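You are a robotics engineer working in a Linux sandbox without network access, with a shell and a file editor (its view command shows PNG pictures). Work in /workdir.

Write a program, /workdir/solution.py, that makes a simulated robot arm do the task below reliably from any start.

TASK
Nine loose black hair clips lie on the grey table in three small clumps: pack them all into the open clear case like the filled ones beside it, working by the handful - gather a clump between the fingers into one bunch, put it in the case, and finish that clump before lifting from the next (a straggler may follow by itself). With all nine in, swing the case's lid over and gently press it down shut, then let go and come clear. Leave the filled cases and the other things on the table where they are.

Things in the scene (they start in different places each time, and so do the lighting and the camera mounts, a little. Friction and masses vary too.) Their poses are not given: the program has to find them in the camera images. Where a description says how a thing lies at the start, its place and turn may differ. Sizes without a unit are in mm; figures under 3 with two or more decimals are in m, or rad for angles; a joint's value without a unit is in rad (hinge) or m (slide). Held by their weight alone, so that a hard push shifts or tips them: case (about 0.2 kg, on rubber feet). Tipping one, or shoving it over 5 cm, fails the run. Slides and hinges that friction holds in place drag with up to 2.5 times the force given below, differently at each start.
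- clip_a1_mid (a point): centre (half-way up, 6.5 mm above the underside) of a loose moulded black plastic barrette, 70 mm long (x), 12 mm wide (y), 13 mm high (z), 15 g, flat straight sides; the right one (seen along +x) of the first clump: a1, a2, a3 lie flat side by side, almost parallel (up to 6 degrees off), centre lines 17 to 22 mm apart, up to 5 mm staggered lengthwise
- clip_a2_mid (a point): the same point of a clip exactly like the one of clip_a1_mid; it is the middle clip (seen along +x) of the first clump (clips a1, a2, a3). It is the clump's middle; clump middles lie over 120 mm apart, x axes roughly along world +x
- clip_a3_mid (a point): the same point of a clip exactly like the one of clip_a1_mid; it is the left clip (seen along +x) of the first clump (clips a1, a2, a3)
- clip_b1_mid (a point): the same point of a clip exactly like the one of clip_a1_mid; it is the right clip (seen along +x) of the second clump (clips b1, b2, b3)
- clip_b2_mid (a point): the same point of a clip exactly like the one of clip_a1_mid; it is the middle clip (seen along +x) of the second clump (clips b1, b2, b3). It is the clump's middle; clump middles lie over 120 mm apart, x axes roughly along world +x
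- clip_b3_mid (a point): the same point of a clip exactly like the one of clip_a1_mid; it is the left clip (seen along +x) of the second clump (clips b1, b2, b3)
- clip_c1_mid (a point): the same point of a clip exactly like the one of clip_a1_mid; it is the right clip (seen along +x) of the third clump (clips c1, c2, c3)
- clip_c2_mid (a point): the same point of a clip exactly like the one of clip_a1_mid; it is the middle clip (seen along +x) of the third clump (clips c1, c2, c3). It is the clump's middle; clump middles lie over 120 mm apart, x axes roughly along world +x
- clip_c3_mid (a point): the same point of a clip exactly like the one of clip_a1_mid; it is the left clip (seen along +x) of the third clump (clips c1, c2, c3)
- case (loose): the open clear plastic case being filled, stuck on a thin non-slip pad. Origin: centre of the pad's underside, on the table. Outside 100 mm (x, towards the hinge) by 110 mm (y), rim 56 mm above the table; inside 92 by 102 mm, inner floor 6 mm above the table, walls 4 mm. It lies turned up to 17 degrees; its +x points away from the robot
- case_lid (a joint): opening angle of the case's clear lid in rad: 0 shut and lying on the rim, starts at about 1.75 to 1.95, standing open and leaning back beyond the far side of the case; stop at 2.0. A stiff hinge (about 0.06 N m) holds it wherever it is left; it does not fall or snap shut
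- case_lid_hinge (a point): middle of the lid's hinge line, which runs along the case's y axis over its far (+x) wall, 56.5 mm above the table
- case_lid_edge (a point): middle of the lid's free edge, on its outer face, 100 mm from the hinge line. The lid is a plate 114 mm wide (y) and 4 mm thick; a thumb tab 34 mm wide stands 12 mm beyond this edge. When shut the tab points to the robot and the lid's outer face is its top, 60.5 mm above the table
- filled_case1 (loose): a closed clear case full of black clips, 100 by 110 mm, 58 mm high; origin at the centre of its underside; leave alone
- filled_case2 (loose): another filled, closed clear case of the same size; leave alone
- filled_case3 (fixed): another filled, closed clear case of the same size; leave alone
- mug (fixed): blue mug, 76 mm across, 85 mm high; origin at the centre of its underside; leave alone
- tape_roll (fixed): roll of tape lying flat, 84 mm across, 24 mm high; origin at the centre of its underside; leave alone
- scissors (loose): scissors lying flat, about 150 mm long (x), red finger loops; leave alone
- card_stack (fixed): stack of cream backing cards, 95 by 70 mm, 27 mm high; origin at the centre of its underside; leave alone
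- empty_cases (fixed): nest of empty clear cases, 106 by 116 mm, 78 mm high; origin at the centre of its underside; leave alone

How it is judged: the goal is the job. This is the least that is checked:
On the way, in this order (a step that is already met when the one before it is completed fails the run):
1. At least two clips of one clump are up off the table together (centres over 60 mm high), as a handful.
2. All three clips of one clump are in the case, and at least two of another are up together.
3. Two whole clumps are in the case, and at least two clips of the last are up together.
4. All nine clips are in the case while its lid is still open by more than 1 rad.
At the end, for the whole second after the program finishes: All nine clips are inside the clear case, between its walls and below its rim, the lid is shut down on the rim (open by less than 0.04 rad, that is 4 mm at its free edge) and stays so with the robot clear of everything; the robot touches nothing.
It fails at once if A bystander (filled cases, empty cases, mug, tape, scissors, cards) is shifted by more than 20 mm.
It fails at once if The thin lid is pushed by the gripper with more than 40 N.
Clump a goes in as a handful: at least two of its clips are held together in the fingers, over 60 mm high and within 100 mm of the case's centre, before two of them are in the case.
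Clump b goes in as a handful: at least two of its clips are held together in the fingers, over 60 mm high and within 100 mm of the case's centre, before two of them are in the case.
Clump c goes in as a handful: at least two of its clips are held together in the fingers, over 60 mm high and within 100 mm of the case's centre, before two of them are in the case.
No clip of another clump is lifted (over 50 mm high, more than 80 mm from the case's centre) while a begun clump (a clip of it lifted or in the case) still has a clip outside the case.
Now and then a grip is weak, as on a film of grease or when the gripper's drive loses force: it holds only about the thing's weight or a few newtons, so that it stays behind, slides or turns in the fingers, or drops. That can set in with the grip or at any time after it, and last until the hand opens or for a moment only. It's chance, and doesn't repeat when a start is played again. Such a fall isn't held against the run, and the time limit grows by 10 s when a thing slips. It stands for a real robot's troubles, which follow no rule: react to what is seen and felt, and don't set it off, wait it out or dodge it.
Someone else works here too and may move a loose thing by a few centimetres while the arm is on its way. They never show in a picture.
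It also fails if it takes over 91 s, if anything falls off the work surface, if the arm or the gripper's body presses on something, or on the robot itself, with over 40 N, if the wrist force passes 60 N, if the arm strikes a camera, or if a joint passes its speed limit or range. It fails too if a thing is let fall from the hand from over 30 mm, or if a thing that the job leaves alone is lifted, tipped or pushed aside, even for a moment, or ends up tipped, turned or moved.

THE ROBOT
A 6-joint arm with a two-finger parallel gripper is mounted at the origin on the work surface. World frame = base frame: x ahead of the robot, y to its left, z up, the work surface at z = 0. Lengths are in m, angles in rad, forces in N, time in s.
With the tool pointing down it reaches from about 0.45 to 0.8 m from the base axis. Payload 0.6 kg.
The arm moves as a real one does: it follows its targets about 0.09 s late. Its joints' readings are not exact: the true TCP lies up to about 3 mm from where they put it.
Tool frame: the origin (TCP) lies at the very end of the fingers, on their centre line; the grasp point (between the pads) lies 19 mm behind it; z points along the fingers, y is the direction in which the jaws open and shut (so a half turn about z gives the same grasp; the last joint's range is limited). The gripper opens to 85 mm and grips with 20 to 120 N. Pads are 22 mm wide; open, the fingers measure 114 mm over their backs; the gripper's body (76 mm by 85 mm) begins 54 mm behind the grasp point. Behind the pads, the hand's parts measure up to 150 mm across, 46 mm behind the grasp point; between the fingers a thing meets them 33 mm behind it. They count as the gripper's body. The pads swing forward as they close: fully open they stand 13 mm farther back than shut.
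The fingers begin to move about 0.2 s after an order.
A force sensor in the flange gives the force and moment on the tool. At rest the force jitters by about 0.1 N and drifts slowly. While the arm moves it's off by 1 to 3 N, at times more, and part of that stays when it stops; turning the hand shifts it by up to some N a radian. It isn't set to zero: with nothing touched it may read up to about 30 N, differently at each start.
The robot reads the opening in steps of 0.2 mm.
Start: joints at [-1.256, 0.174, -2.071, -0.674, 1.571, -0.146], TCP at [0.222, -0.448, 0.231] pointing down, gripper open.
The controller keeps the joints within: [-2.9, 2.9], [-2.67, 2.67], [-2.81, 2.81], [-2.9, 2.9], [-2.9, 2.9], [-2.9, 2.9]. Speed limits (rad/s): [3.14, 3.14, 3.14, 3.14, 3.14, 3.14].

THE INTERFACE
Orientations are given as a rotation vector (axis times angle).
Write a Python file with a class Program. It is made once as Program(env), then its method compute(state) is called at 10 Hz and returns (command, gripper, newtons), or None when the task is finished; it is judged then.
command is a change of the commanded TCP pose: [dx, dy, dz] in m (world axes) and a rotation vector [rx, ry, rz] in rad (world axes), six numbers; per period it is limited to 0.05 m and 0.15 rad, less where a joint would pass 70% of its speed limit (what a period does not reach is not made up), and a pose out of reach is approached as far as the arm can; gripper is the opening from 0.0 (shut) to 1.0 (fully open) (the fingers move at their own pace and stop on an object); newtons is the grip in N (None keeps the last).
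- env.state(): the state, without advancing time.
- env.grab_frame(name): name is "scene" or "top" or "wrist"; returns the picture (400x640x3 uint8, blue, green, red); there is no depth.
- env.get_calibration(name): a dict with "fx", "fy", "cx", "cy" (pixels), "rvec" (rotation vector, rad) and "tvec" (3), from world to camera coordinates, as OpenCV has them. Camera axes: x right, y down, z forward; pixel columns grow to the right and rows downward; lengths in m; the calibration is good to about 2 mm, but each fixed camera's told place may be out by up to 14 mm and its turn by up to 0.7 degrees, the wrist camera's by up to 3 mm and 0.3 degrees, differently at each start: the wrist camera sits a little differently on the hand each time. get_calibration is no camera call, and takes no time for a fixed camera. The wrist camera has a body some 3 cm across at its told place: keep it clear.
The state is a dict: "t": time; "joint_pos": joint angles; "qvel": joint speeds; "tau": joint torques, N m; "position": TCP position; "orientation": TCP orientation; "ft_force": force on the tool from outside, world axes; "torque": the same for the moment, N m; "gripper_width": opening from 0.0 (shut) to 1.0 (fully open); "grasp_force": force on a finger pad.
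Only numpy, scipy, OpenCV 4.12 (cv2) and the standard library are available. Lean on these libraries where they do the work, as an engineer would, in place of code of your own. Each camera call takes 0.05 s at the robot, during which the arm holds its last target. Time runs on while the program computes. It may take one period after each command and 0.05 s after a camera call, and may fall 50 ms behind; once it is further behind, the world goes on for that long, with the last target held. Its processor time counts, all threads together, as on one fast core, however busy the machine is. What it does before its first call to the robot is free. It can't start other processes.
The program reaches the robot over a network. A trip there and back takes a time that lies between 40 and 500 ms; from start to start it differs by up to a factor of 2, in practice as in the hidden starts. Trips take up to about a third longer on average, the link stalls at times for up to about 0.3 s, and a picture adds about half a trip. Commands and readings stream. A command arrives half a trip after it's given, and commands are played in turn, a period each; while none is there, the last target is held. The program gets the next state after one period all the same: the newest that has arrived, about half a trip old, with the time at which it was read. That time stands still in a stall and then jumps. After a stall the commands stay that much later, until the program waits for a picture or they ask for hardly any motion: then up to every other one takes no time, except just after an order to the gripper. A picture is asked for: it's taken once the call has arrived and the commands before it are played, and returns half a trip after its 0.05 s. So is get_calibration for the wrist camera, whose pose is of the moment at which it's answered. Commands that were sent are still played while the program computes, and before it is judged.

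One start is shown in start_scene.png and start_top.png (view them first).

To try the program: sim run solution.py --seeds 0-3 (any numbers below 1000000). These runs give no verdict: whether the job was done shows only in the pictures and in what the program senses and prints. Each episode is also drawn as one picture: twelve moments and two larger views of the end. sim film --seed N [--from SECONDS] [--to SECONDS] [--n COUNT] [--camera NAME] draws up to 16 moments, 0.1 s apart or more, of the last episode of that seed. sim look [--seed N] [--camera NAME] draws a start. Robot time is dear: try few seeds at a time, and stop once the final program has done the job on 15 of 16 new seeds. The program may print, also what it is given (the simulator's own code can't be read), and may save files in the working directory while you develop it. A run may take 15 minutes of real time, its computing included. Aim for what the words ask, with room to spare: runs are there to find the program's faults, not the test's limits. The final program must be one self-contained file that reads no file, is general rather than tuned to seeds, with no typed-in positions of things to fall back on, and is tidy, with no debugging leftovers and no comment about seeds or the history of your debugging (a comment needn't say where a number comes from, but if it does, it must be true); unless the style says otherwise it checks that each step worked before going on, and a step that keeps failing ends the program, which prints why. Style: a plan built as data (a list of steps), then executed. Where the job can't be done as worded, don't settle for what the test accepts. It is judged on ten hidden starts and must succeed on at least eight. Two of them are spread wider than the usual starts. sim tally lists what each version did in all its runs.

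View /workdir/start_scene.png

View /workdir/start_top.png

```bash
cd /workdir; ls -la; sim --help; sim run --help; sim look --help; sim film --help; nproc; python3 -c "import cv2, scipy; print(cv2.__version__, scipy.__version__)"
```

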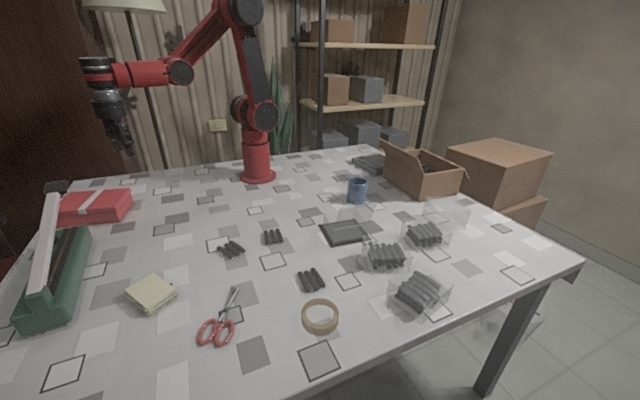

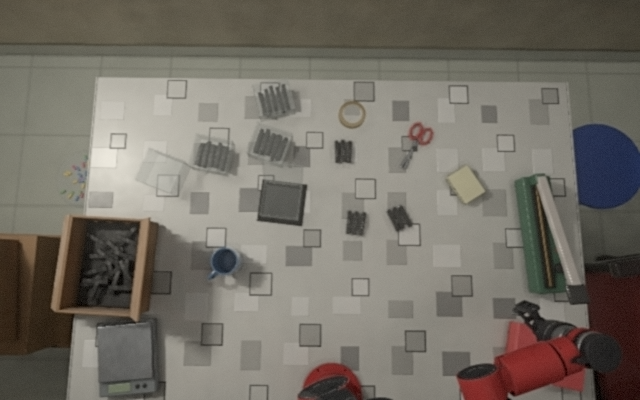

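```text
total 660
drwxr-xr-x  3 agent agent   4096 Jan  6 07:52 .
drwxr-xr-x 23 root  root    4096 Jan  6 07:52 ..
drwxr-xr-x  2 agent agent   4096 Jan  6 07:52 pics
-rw-r--r--  1 agent agent 352249 Jan  1  1970 start_scene.png
-rw-r--r--  1 agent agent 307795 Jan  1  1970 start_top.png
usage: sim [-h] {run,look,film,tally} ...

positional arguments:
  {run,look,film,tally}

options:
  -h, --help            show this help message and exit
usage: sim run [-h] [--seeds SEEDS] [--film] program

positional arguments:
  program

options:
  -h, --help     show this help message and exit
  --seeds SEEDS
  --film
usage: sim look [-h] [--seed SEED] [--camera CAMERA]

options:
  -h, --help       show this help message and exit
  --seed SEED
  --camera CAMERA
usage: sim film [-h] [--seed SEED] [--from START] [--to STOP] [--n N]
                [--camera CAMERA]

options:
  -h, --help       show this help message and exit
  --seed SEED
  --from START
  --to STOP
  --n N
  --camera CAMERA
4
4.12.0 1.16.1
```

```bash
cd /workdir; ls pics; for s in 1 2 3 4 5 6; do sim look --seed $s --camera top; done; sim look --seed 1 --camera wrist; sim look --seed 1; ls pics; sim tally
```

```text
picture: /workdir/pics/look_1.png
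picture: /workdir/pics/look_2.png
picture: /workdir/pics/look_3.png
picture: /workdir/pics/look_4.png
picture: /workdir/pics/look_5.png
picture: /workdir/pics/look_6.png
picture: /workdir/pics/look_7.png
picture: /workdir/pics/look_8.png
look_1.png
look_2.png
look_3.png
look_4.png
look_5.png
look_6.png
look_7.png
look_8.png
no runs yet
```

```bash
cd /workdir; python3 -c "
import cv2,numpy as np
im=[cv2.imread(f'pics/look_{i}.png') for i in range(1,9)]
print([i.shape for i in im])
cv2.imwrite('m.png',np.vstack([np.hstack(im[i:i+2]) for i in range(0,8,2)]))
"
```

View /workdir/m.png

```text
[(400, 640, 3), (400, 640, 3), (400, 640, 3), (400, 640, 3), (400, 640, 3), (400, 640, 3), (400, 640, 3), (400, 640, 3)]
```

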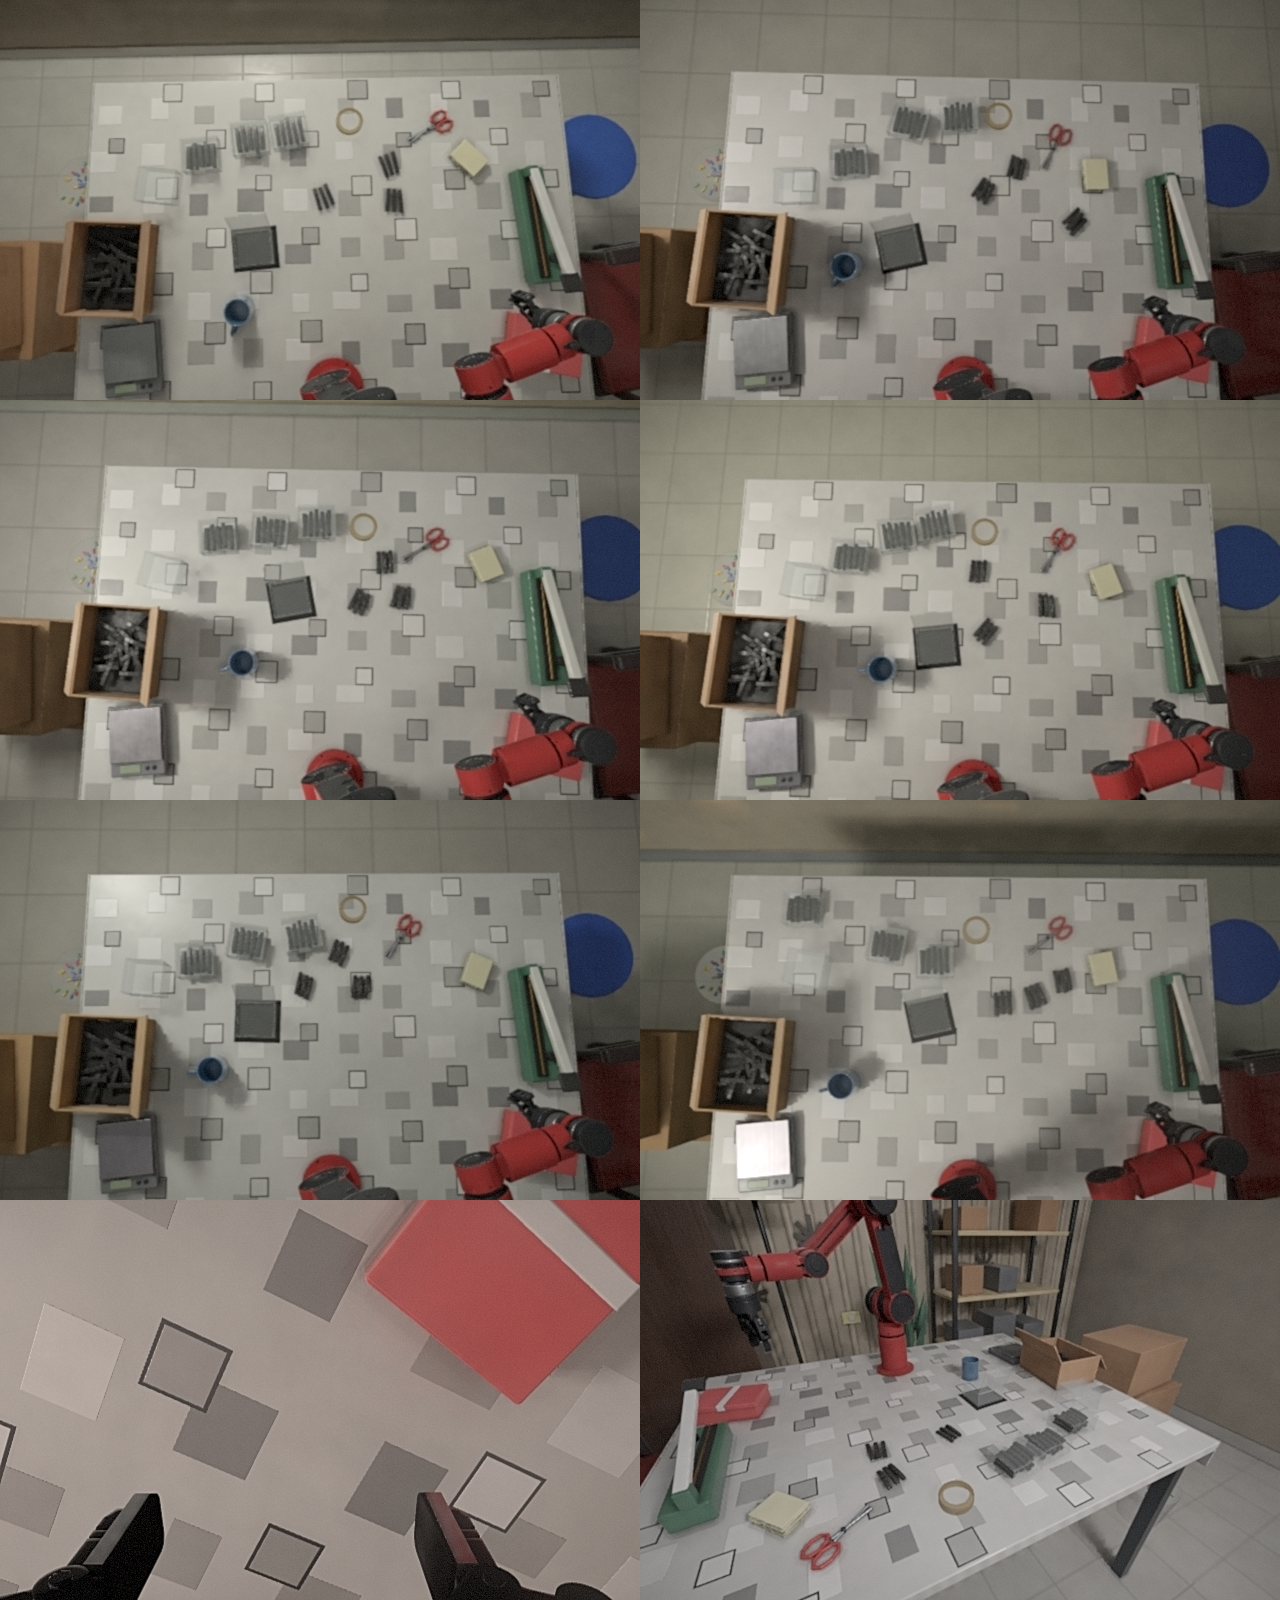

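```bash
cd /workdir; mkdir -p d; cat > ex0.py <<'E'
import numpy as np, cv2, pickle
from scipy.spatial.transform import Rotation as R
np.set_printoptions(precision=4,suppress=True)
class Program:
    def __init__(s,env):
        s.env=env; s.n=0
        st=env.state(); print(st)
        for c in ['top','scene','wrist']:
            k=env.get_calibration(c); print(c,k)
            Rm=R.from_rotvec(k['rvec']).as_matrix(); C=-Rm.T@np.array(k['tvec']); print(C,Rm)
            im=env.grab_frame(c); cv2.imwrite(f'd/s_{c}.png',im); pickle.dump(k,open(f'd/s_{c}.pk','wb'))
        Rt=R.from_rotvec(st['orientation']).as_matrix()
        print(Rt); print('cam in tool',Rt.T@(C-st['position']), Rt.T@Rm.T)
        print(env.state()['t'])
    def compute(s,st):
        s.n+=1
        print(st['t'],st['position'],st['gripper_width'],st['grasp_force'],st['ft_force'])
        if s.n>25: return None
        return [0,0,0.02 if 3<s.n<7 else 0,0,0,0],0.0 if s.n>3 else 1,20
E
sim run ex0.py --seeds 1
```

```text
seed 1: ran (4.36 s)
  peaks (forces smoothed over 0.04 s; joint_speed as a share of its limit): {'wrist_N': 3.06, 'joint_speed': 0.24}
  printed:
    {'t': 0.0, 'joint_pos': array([-1.2563,  0.1795, -2.08  , -0.6685,  1.5708, -0.1462]), 'qvel': array([ 0.0005, -0.0034,  0.0056, -0.0042,  0.0018,  0.0008]), 'tau': array([ -0.0179, -22.1307,  15.9117,  -4.7828,   0.0122,   0.0116]), 'position': array([ 0.2202, -0.4429,  0.2234]), 'orientation': array([-2.658 ,  1.6498,  0.0242]), 'ft_force': array([  2.1918, -14.1182,  -6.3853]), 'torque': array([ 0.0359,  0.0104, -0.0004]), 'grasp_force': 0.0, 'gripper_width': 0.9989929742388759}
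    top {'fx': 413.03131949955446, 'fy': 413.03131949955446, 'cx': 312.83782997379, 'cy': 198.62548280402666, 'rvec': array([ 2.123 , -2.1667,  0.1433]), 'tvec': array([0.0796, 0.5392, 1.1975])}
    [0.3672 0.0612 1.2619] [[-0.0197 -0.9998 -0.0088]
     [-0.9899  0.0208 -0.1403]
     [ 0.1404  0.006  -0.9901]]
    scene {'fx': 284.4722144168601, 'fy': 284.4722144168601, 'cx': 317.91729977636356, 'cy': 197.0282242480103, 'rvec': array([ 1.829 ,  1.1568, -0.6533]), 'tvec': array([-0.2911, -0.1427,  1.3199])}
    [ 1.2175 -0.272   0.5394] [[ 0.4348  0.9004  0.0122]
     [ 0.4546 -0.2078 -0.8661]
     [-0.7774  0.3821 -0.4997]]
    wrist {'fx': 444.08512684944066, 'fy': 444.08512684944066, 'cx': 313.4426823434727, 'cy': 199.74625894949324, 'rvec': array([-0.6877,  2.9386,  0.5285]), 'tvec': array([-0.0048,  0.4192,  0.5428])}
    [ 0.2527 -0.5241  0.3631] [[-0.8964 -0.4433 -0.0029]
     [-0.4165  0.84    0.3478]
     [-0.1518  0.313  -0.9376]]
    [[ 0.4437 -0.8961 -0.0063]
     [-0.8959 -0.4437  0.0192]
     [-0.02   -0.0029 -0.9998]]
    cam in tool [ 0.0844  0.0065 -0.1414] [[-0.0005 -0.9443 -0.329 ]
     [ 1.     -0.0005 -0.0001]
     [-0.0001 -0.329   0.9443]]
    0.4833
    0.4833 [ 0.2202 -0.4428  0.2232] 0.9989929742388759 0.0 [  2.2151 -13.7118  -6.5458]
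    0.5833 [ 0.2202 -0.4428  0.2232] 0.9989929742388759 0.0 [  2.075  -13.5373  -6.6393]
    0.6833 [ 0.2202 -0.4429  0.2233] 0.9989929742388759 0.0 [  2.5607 -13.3295  -6.6561]
    0.7833 [ 0.2202 -0.4428  0.2232] 0.9989929742388759 0.0 [  2.0655 -13.6341  -6.6773]
    0.8833 [ 0.2202 -0.4428  0.2233] 0.9989929742388759 0.0 [  2.0842 -13.6016  -6.7218]
    0.9833 [ 0.2193 -0.4405  0.2285] 0.9989929742388759 0.0 [  2.0106 -13.271   -9.9175]
    1.0833 [ 0.2205 -0.4439  0.2518] 0.9735948477751756 0.0 [  1.6118 -14.2006  -5.5274]
    1.1833 [ 0.2206 -0.444   0.2719] 0.818384074941452 0.0 [  1.4579 -13.5165  -7.1953]
    1.2833 [ 0.2215 -0.4465  0.287 ] 0.649063231850117 0.0 [  2.7932 -13.8015  -3.4237]
    1.3833 [ 0.2208 -0.4446  0.2849] 0.4684543325526932 0.0 [  2.5644 -13.2194  -7.4291]
    1.4667 [ 0.221  -0.4455  0.2864] 0.3160655737704918 0.0 [  2.4198 -13.5282  -6.4699]
    1.575 [ 0.2213 -0.4464  0.2881] 0.11288056206088992 0.0 [  2.504  -13.5122  -6.9681]
    1.6833 [ 0.2216 -0.4472  0.2895] 0.0 0.0 [  2.1688 -13.8449  -6.5731]
    1.7833 [ 0.2217 -0.4475  0.2902] 0.0 0.0 [  2.1326 -13.6865  -6.7173]
    1.8833 [ 0.2218 -0.4477  0.2907] 0.0 0.0 [  1.7577 -13.6061  -6.4674]
    1.9833 [ 0.2218 -0.4479  0.2909] 0.0 0.0 [  2.1068 -13.7066  -6.4669]
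    2.0833 [ 0.2218 -0.4479  0.2911] 0.0 0.0 [  2.3034 -13.4344  -6.5592]
    2.1833 [ 0.2219 -0.448   0.2912] 0.0 0.0 [  1.9869 -13.4783  -6.9222]
    2.2833 [ 0.2219 -0.448   0.2912] 0.0 0.0 [  2.3899 -13.6256  -6.6419]
    2.3833 [ 0.2219 -0.448   0.2912] 0.0 0.0 [  2.3062 -13.803   -6.7852]
    2.4833 [ 0.2219 -0.4481  0.2913] 0.0 0.0 [  1.9213 -13.3338  -6.9597]
    2.5833 [ 0.2219 -0.4481  0.2913] 0.0 0.0 [  1.8602 -13.5625  -6.4695]
    2.6833 [ 0.2219 -0.4481  0.2913] 0.0 0.0 [  2.3847 -13.6594  -6.578 ]
    2.7833 [ 0.2219 -0.4481  0.2913] 0.0 0.0 [  2.1746 -13.403   -6.4782]
    2.875 [ 0.2219 -0.4481  0.2913] 0.0 0.0 [  2.0414 -13.4791  -6.7553]
    2.9833 [ 0.2219 -0.4481  0.2913] 0.0 0.0 [  1.8722 -13.4354  -6.7387]
seed 1 drawn, picture: /workdir/pics/film_1_1.png
1 run
```

```bash
cd /workdir; cat > ex1.py <<'E'
import numpy as np, cv2, pickle
from scipy.spatial.transform import Rotation as R
np.set_printoptions(precision=4,suppress=True,linewidth=200)
def ori(yaw,tilt): return R.from_euler('z',yaw)*R.from_euler('y',-tilt)*R.from_euler('x',np.pi)
class Program:
    def __init__(s,env):
        s.env=env; s.log=[]; s.shots=[]; s.g=1; s.gen=s.run()
        s.p=np.array([0.222,-0.448,0.231]); s.r=ori(-1.256+0.146,0)
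    def compute(s,st):
        s.st=st; s.log.append((st,s.p.copy(),s.r.as_rotvec()))
        try: c=next(s.gen)
        except StopIteration:
            pickle.dump((s.log,s.shots),open('d/ex1.pk','wb')); return None
        return c,s.g,40
    def move(s,p,r,T):
        p0,r0=s.p.copy(),s.r; w=(r*r0.inv()).as_rotvec(); n=int(T*10)
        for i in range(1,n+1):
            u=i/n; u=u*u*(3-2*u)
            q=p0+(np.array(p)-p0)*u; rr=R.from_rotvec(w*u)*r0
            c=np.r_[q-s.p,(rr*s.r.inv()).as_rotvec()]; s.p,s.r=q,rr; yield c
    def wait(s,n):
        for i in range(n): yield np.zeros(6)
    def shot(s,names=('wrist',)):
        yield from s.wait(5)
        for n in names:
            t=s.env.state()['t']
            im=s.env.grab_frame(n); t1=s.env.state()['t'];k=s.env.get_calibration(n); st=s.env.state()
            print(len(s.shots),n,t,t1,st['t'],st['position']-s.p,st['joint_pos'])
            cv2.imwrite(f'd/e1_{len(s.shots)}.png',im); s.shots.append((n,im,k,st))
    def run(s):
        k=s.env.get_calibration('top'); Rm=R.from_rotvec(k['rvec']).as_matrix(); C=-Rm.T@k['tvec']
        def bp(u,v):
            d=Rm.T@[(u-k['cx'])/k['fx'],(v-k['cy'])/k['fy'],1]; return (C-d*C[2]/d[2])[:2]
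        a=bp(323,197); c=bp(257,249); print(a,c)
        yield from s.shot(('top','scene'))
        yield from s.move([a[0],a[1]-.1,.23],ori(0,.33),2.5); yield from s.shot()
        yield from s.move([*a,.08],ori(.35,.33),1.5); yield from s.shot(('wrist','top','scene'))
        yield from s.move([*a,.2],ori(.1,.33),1.);
        yield from s.move([*c,.2],ori(.1,.33),1.5); yield from s.shot(('wrist','top','scene'))
        s.g=.43
        yield from s.move([c[0]-.01,c[1],.09],ori(.1,.33),1.5); yield from s.shot(('wrist','top','scene'))
        yield from s.move([*c,.2],ori(.1,.33),1.)
        yield from s.move([c[0]+.03,c[1],.22],ori(.1,0),1.); yield from s.shot()
        yield from s.move([c[0]-.05,c[1],.2],ori(.1,.6),1.5); yield from s.shot()
        yield from s.move([c[0]+.05,c[1]-.15,.2],ori(1.57,.2),2); yield from s.shot()
        s.g=0
        yield from s.move([.48,-.05,.1],ori(0,.33),2)
        yield from s.move([.48,-.05,.015],ori(0,.33),1); yield from s.wait(8)
        f0=s.st['ft_force']
        for i in range(30):
            f=s.st['ft_force']-f0; print(s.p[2],s.st['position'],f)
            if f[2]>5: break
            s.p[2]-=.001; yield np.array([0,0,-.001,0,0,0])
        for i in range(8):
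            f=s.st['ft_force']-f0; print(s.p[2],s.st['position'],f); yield np.zeros(6)
        yield from s.move([.48,-.05,.1],ori(0,.33),1)
E
sim run ex1.py --seeds 1; python3 -c "
import cv2,numpy as np
im=[cv2.imread(f'd/e1_{i}.png') for i in (2,3,6,9,12,13,14,11)]
cv2.imwrite('m.png',np.vstack([np.hstack(im[i:i+2]) for i in range(0,8,2)]))
"
```

View /workdir/m.png

```text
seed 1: ran (29.18 s)
  peaks (forces smoothed over 0.04 s; joint_speed as a share of its limit): {'wrist_N': 22.67, 'joint_speed': 0.63}
  printed:
    [0.5505 0.0374] [0.3952 0.2415]
    0 top 0.4667 0.625 0.625 [-0.0018  0.0052 -0.0078] [-1.2563  0.1797 -2.0803 -0.6683  1.5708 -0.1462]
    1 scene 0.625 0.8 0.8 [-0.0018  0.0052 -0.0078] [-1.2563  0.1797 -2.0802 -0.6684  1.5708 -0.1462]
    2 wrist 3.8 3.975 4.0417 [-0.0002 -0.0002  0.0003] [-0.283   0.3468 -2.2282 -1.3219  1.6613 -0.2682]
    3 wrist 6.0417 6.2 6.2833 [ 0.0002 -0.0002  0.0005] [-0.1276  0.8532 -2.2677 -1.8463  1.7202 -0.4552]
    4 top 6.2833 6.425 6.425 [ 0.0001 -0.0001  0.0004] [-0.1276  0.8532 -2.268  -1.8463  1.7202 -0.4552]
    5 scene 6.425 6.6 6.6 [-0.     -0.0001  0.0003] [-0.1276  0.8532 -2.2683 -1.8463  1.7203 -0.4552]
    6 wrist 9.6 9.775 9.8583 [-0.0001 -0.0001  0.0006] [ 0.4474  0.3103 -2.5418 -1.5934  1.4602  0.3301]
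    7 top 9.8583 10.0083 10.0083 [-0.0001 -0.0001  0.0005] [ 0.4474  0.3103 -2.5418 -1.5934  1.4602  0.3301]
    8 scene 10.0083 10.1667 10.1667 [-0.0001 -0.0001  0.0004] [ 0.4474  0.3106 -2.5418 -1.5934  1.4602  0.3301]
    9 wrist 12.1667 12.35 12.425 [-0.     -0.      0.0002] [ 0.4587  0.8847 -2.588  -2.2123  1.4568  0.341 ]
    10 top 12.425 12.575 12.575 [-0.0001 -0.0001  0.0002] [ 0.4587  0.8847 -2.5882 -2.2123  1.4568  0.341 ]
    11 scene 12.575 12.725 12.725 [-0.0001 -0.0001  0.0002] [ 0.4587  0.8847 -2.5883 -2.2123  1.4568  0.341 ]
    12 wrist 15.225 15.3917 15.4583 [-0.0003 -0.0001  0.0001] [ 0.3679  0.1685 -2.128  -0.7253  1.5707  0.268 ]
    13 wrist 17.4583 17.6333 17.7167 [0.0001 0.0001 0.0005] [ 0.5834  0.8033 -2.8108 -2.5888  1.3053  0.4089]
    14 wrist 20.2167 20.3833 20.4583 [ 0.0047  0.0039 -0.0001] [-0.0512  0.1347 -2.2843 -0.839   1.7696 -1.6219]
    0.015 [ 0.485  -0.0462  0.0151] [0. 0. 0.]
    0.013999999999999999 [ 0.485  -0.0462  0.0151] [ 0.0645 -0.1135 -0.0601]
    0.012999999999999998 [ 0.485  -0.0462  0.015 ] [-0.1154 -0.066   0.3833]
    0.011999999999999997 [ 0.4847 -0.0461  0.014 ] [-0.0738  0.079  -0.0743]
    0.010999999999999996 [ 0.4847 -0.0461  0.0128] [ 0.1152 -0.001  -0.337 ]
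    0.009999999999999995 [ 0.4848 -0.0461  0.0117] [ 0.1643  0.2437 -0.0256]
    0.008999999999999994 [ 0.4848 -0.0461  0.0108] [ 0.4182 -0.3948  0.38  ]
    0.007999999999999993 [ 0.4848 -0.0461  0.0097] [0.5269 0.2092 0.2024]
    0.006999999999999993 [ 0.4849 -0.0461  0.0087] [-0.0789  0.1216 -0.2501]
    0.005999999999999993 [ 0.4849 -0.0462  0.0077] [0.3288 0.0217 0.0896]
    0.004999999999999993 [ 0.4849 -0.0461  0.0067] [ 0.1741 -0.0047  0.4337]
    0.003999999999999993 [ 0.4849 -0.0461  0.0057] [ 0.0124  0.3072 -0.062 ]
    0.002999999999999993 [ 0.4849 -0.0461  0.0048] [ 0.0807 -0.2128  0.171 ]
    0.001999999999999993 [ 0.4849 -0.0461  0.0037] [ 0.1198 -0.1344 -0.1684]
    0.000999999999999993 [ 0.4849 -0.0461  0.0029] [ 0.1984 -0.2568  0.0628]
    -6.938893903907228e-18 [ 0.4849 -0.0461  0.0018] [ 0.257   0.1647 -0.065 ]
    -0.001000000000000007 [ 0.4849 -0.0461  0.0008] [0.1133 0.4504 1.0253]
    -0.002000000000000007 [ 0.485  -0.0461  0.0006] [-6.3541  1.0938  8.5523]
    -0.002000000000000007 [ 0.485  -0.0461  0.0006] [-6.3541  1.0938  8.5523]
    -0.002000000000000007 [ 0.4851 -0.0461  0.0005] [-10.6338   1.471   15.159 ]
    -0.002000000000000007 [ 0.4851 -0.0461  0.0005] [-13.4165   1.6119  18.1345]
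    -0.002000000000000007 [ 0.4851 -0.0461  0.0005] [-13.4061   2.0605  18.0802]
    -0.002000000000000007 [ 0.4851 -0.0461  0.0005] [-13.3774   2.0632  17.8997]
    -0.002000000000000007 [ 0.4851 -0.0461  0.0005] [-13.4205   1.5817  18.3278]
    -0.002000000000000007 [ 0.4851 -0.0461  0.0005] [-13.6834   1.7387  18.0189]
    -0.002000000000000007 [ 0.4851 -0.0461  0.0005] [-13.3068   1.667   18.0925]
seed 1 drawn, picture: /workdir/pics/film_2_1.png
1 run
```

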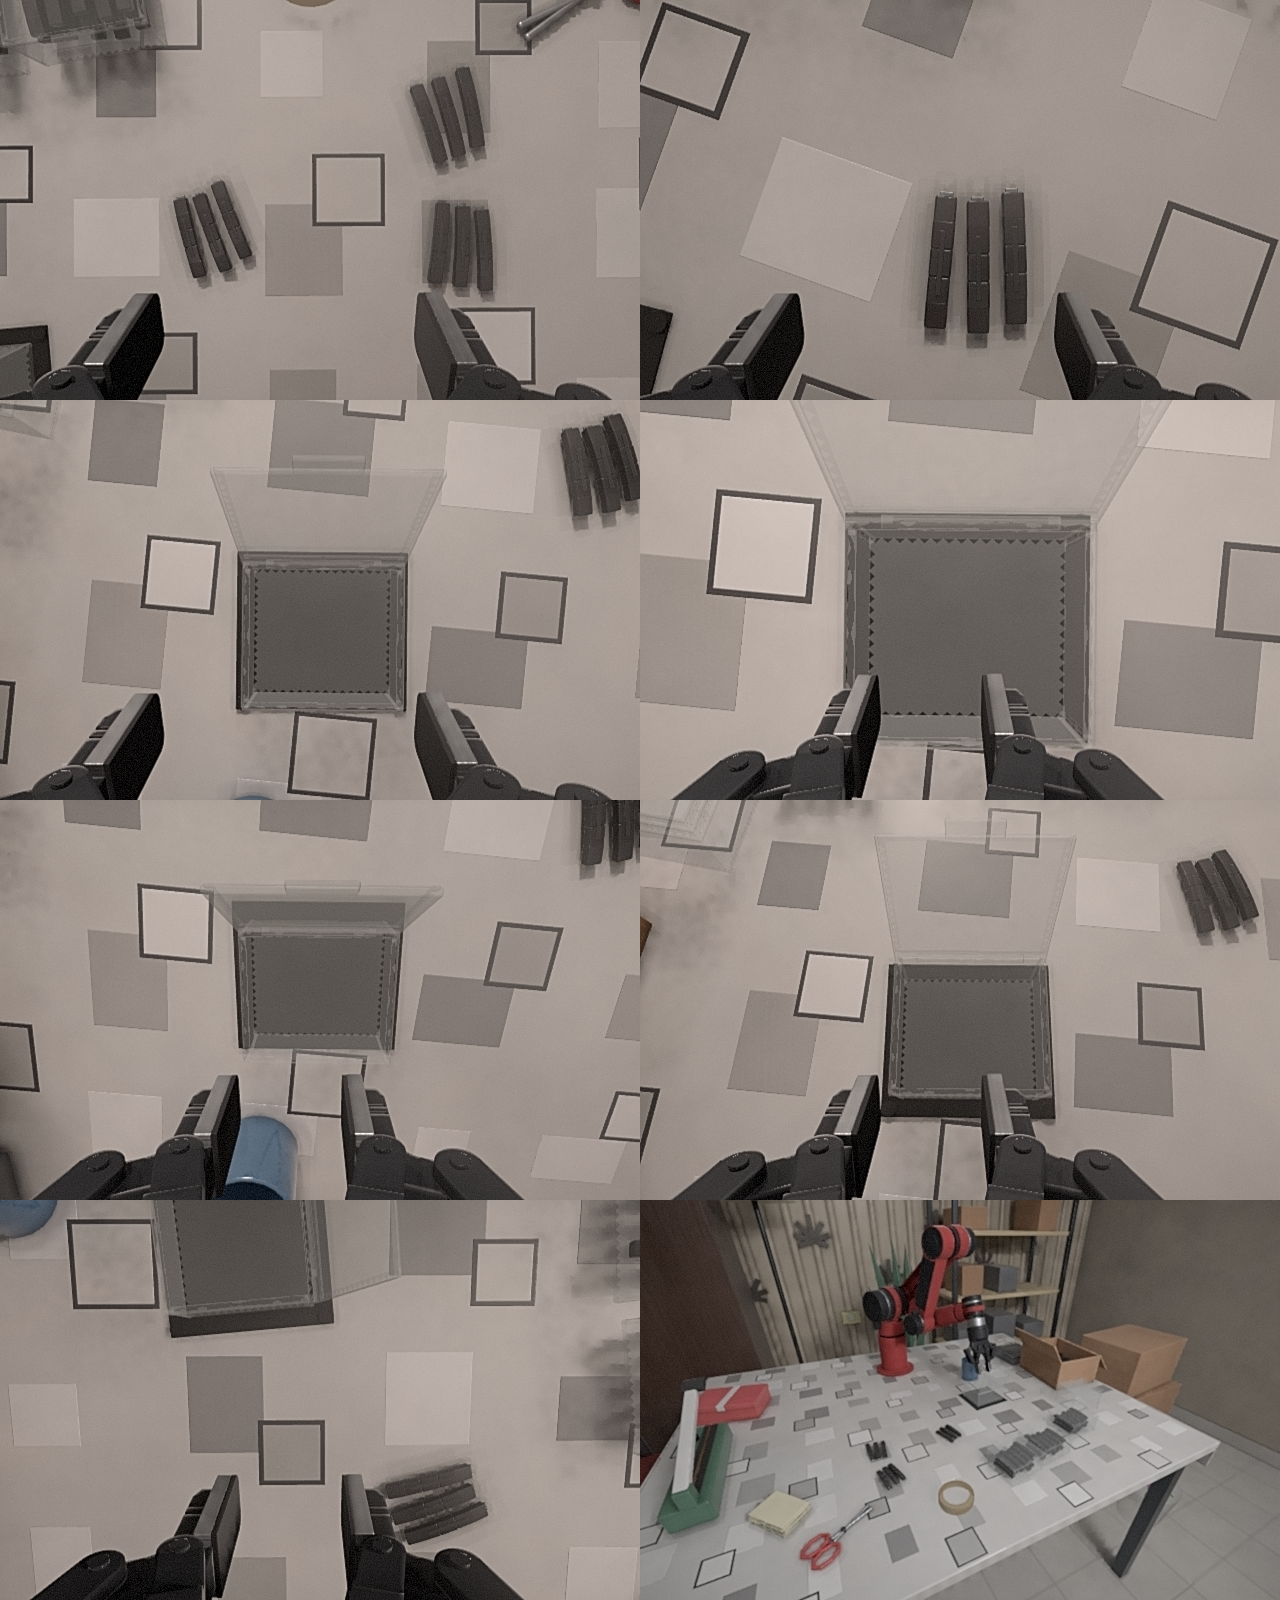

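```bash
cd /workdir; cat > fk.py <<'E'
import numpy as np,pickle
from scipy.spatial.transform import Rotation as R
from scipy.optimize import least_squares
np.set_printoptions(precision=4,suppress=True,linewidth=200)
log,shots=pickle.load(open('d/ex1.pk','rb'))
Q=np.array([l[0]['joint_pos'] for l in log]);P=np.array([l[0]['position'] for l in log]);O=R.from_rotvec([l[0]['orientation'] for l in log])
def ori(q):
    return R.from_euler('z',q[:,0])*R.from_euler('y',q[:,1]-q[:,2]+q[:,3]-np.pi/2)*R.from_euler('x',s5*(q[:,4]-np.pi/2))*R.from_euler('z',-q[:,5])*R.from_euler('x',np.pi)
for s5 in(1,-1): print(s5,(ori(Q)*O.inv()).magnitude().max())
s5=min((1,-1),key=lambda s:(globals().__setitem__('s5',s),(ori(Q)*O.inv()).magnitude().max())[1])
R1=R.from_euler('z',Q[:,0]);R2=R1*R.from_euler('y',Q[:,1]);R3=R2*R.from_euler('y',-Q[:,2]);R4=R3*R.from_euler('y',Q[:,3])
cols=[np.tile([0,0,1.],(len(Q),1)),R1.apply([1,0,0]),R1.apply([0,1,0])]+[r.apply(e) for r in(R2,R3,R4) for e in([1,0,0],[0,0,1])]+[O.apply([0,0,1])]
A=np.stack([c.ravel() for c in cols],1);x=np.linalg.lstsq(A,P.ravel(),rcond=None)[0];print(x,np.abs(A@x-P.ravel()).max())
for i,(n,im,k,st) in enumerate(shots):
    if n=='wrist':
        Rm=R.from_rotvec(k['rvec']).as_matrix(); C=-Rm.T@np.array(k['tvec']);Rt=R.from_rotvec(st['orientation']).as_matrix()
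        print(i,Rt.T@(C-st['position']), R.from_matrix(Rt.T@Rm.T).as_rotvec(),C)
for l in log[5:45]: print(round(l[0]['t'],2),l[1],l[0]['position']-l[1],l[0]['ft_force'])
E
python3 fk.py; python3 -c "
import cv2,numpy as np
a=cv2.imread('d/e1_6.png')[40:340,170:490];b=cv2.imread('d/e1_3.png')[130:370,210:450]
cv2.imwrite('m.png',np.hstack([cv2.resize(a,None,fx=3.2,fy=3.2,interpolation=2),cv2.resize(b,None,fx=4,fy=4,interpolation=2)]))
"
```

View /workdir/m.png

```text
1 0.0009000581809874014
-1 0.5310093314903398
[ 0.2916  0.      0.0724  0.      0.3564  0.      0.2867 -0.      0.2091  0.2325] 1.27675647831893e-15
2 [ 0.0844  0.0065 -0.1415] [-0.2629 -0.2629  1.5553] [ 0.5843 -0.0694  0.3915]
3 [ 0.0844  0.0065 -0.1415] [-0.2629 -0.2629  1.5553] [0.5848 0.0427 0.2418]
6 [ 0.0844  0.0065 -0.1415] [-0.2629 -0.2629  1.5553] [0.4294 0.2382 0.3618]
9 [ 0.0844  0.0065 -0.1415] [-0.2629 -0.2629  1.5553] [0.4196 0.2383 0.2515]
12 [ 0.0844  0.0065 -0.1415] [-0.2629 -0.2629  1.5553] [0.5095 0.2432 0.3616]
13 [ 0.0844  0.0065 -0.1415] [-0.2629 -0.2629  1.5553] [0.3356 0.2338 0.365 ]
14 [ 0.0844  0.0065 -0.1415] [-0.2629 -0.2629  1.5553] [0.4564 0.1501 0.3553]
0.47 [ 0.222 -0.448  0.231] [-0.0018  0.0052 -0.0078] [  2.0556 -13.3162  -6.3586]
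0.9 [ 0.2235 -0.4462  0.231 ] [-0.0034  0.0034 -0.0077] [  2.1339 -13.7294  -6.5951]
0.99 [ 0.228 -0.441  0.231] [-0.0075 -0.0017 -0.0074] [  1.8345 -13.8838  -7.4223]
1.1 [ 0.2351 -0.4327  0.231 ] [-0.0109 -0.009  -0.004 ] [  1.4578 -14.4206  -6.4202]
1.2 [ 0.2445 -0.4216  0.2309] [-0.0143 -0.0145 -0.0021] [  1.8019 -13.8573  -6.5803]
1.3 [ 0.2562 -0.4079  0.2309] [-0.0174 -0.019  -0.0011] [  1.7469 -13.9625  -5.1329]
1.4 [ 0.2697 -0.3921  0.2309] [-0.0201 -0.0229 -0.0003] [  2.8296 -13.6495  -6.374 ]
1.47 [ 0.2848 -0.3743  0.2308] [-0.0271 -0.0314  0.    ] [  2.7173 -12.9407  -6.9932]
1.6 [ 0.3014 -0.3549  0.2308] [-0.025  -0.029   0.0002] [  1.9578 -12.0108  -7.2952]
1.7 [ 0.3191 -0.3341  0.2307] [-0.0269 -0.0313  0.0003] [  2.1495 -13.3142  -6.3626]
1.8 [ 0.3376 -0.3123  0.2306] [-0.0298 -0.0348  0.0004] [  1.661  -12.4348  -4.8931]
1.9 [ 0.3568 -0.2898  0.2306] [-0.0311 -0.0364  0.0006] [  3.7094 -12.0925  -4.9624]
2.0 [ 0.3764 -0.2669  0.2305] [-0.0319 -0.0374  0.0007] [  3.3283 -11.7283  -6.1379]
2.1 [ 0.3961 -0.2437  0.2305] [-0.0323 -0.0379  0.0014] [  3.3591 -10.988   -5.3799]
2.2 [ 0.4157 -0.2208  0.2304] [-0.0322 -0.0379  0.0017] [  4.3657 -10.2901  -6.6614]
2.3 [ 0.4349 -0.1983  0.2304] [-0.0318 -0.0374  0.0017] [  4.5414 -10.0587  -5.2612]
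2.4 [ 0.4534 -0.1765  0.2303] [-0.0309 -0.0364  0.0017] [  3.5632 -10.9176  -4.08  ]
2.5 [ 0.4711 -0.1557  0.2302] [-0.0303 -0.0344  0.001 ] [ 3.744  -9.068  -5.4424]
2.6 [ 0.4877 -0.1363  0.2302] [-0.0287 -0.0324  0.0009] [ 2.7892 -8.8071 -5.0033]
2.7 [ 0.5028 -0.1185  0.2301] [-0.0266 -0.0299  0.0008] [ 3.0738 -9.6604 -4.2789]
2.8 [ 0.5163 -0.1027  0.2301] [-0.0241 -0.0268  0.0007] [ 2.8696 -8.9335 -4.0388]
2.9 [ 0.528  -0.089   0.2301] [-0.0211 -0.0232  0.0007] [ 2.3328 -8.03   -5.1779]
3.0 [ 0.5375 -0.0779  0.23  ] [-0.0178 -0.0191  0.0006] [ 1.8774 -8.5039 -4.9812]
3.1 [ 0.5445 -0.0696  0.23  ] [-0.014  -0.0145  0.0005] [ 2.342  -7.9189 -5.0732]
3.19 [ 0.549  -0.0644  0.23  ] [-0.0102 -0.0106  0.0004] [ 3.1719 -8.0407 -5.6413]
3.3 [ 0.5505 -0.0626  0.23  ] [-0.0049 -0.0049  0.0002] [ 2.1307 -7.9145 -4.9333]
3.4 [ 0.5505 -0.0626  0.23  ] [-0.0014 -0.0011  0.0002] [ 2.5783 -7.634  -4.253 ]
3.49 [ 0.5505 -0.0626  0.23  ] [-0.0004 -0.0002  0.0002] [ 2.7673 -7.63   -4.876 ]
3.6 [ 0.5505 -0.0626  0.23  ] [-0.0003 -0.0003  0.0004] [ 2.8021 -7.4875 -5.1726]
3.7 [ 0.5505 -0.0626  0.23  ] [-0.0002 -0.0003  0.0004] [ 2.7222 -7.715  -4.9546]
3.8 [ 0.5505 -0.0626  0.23  ] [-0.0002 -0.0003  0.0004] [ 2.9055 -7.4494 -4.9934]
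4.12 [ 0.5505 -0.0613  0.2281] [-0.0002 -0.0014  0.0022] [ 2.351  -7.5663 -5.1549]
4.23 [ 0.5505 -0.0577  0.2227] [ 0.0004 -0.0046  0.0075] [ 2.7337 -8.1435 -4.6955]
4.34 [ 0.5505 -0.0522  0.2144] [ 0.0009 -0.0077  0.0125] [ 2.598  -7.7911 -4.068 ]
4.44 [ 0.5505 -0.0451  0.2037] [ 0.0005 -0.0109  0.0168] [ 2.7151 -8.4622 -3.797 ]
4.54 [ 0.5505 -0.0367  0.1911] [ 0.0005 -0.0132  0.0203] [ 3.057 -7.631 -3.994]
4.63 [ 0.5505 -0.0274  0.1772] [ 0.0006 -0.0156  0.0238] [ 3.996  -7.3991 -4.3492]
4.74 [ 0.5505 -0.0176  0.1625] [ 0.0007 -0.0161  0.0244] [ 3.6166 -7.4184 -4.3727]
4.84 [ 0.5505 -0.0076  0.1475] [ 0.0008 -0.0167  0.0251] [ 3.0342 -7.1378 -4.4205]
4.94 [0.5505 0.0022 0.1328] [ 0.0009 -0.0166  0.025 ] [ 2.9873 -7.1955 -4.3255]
```

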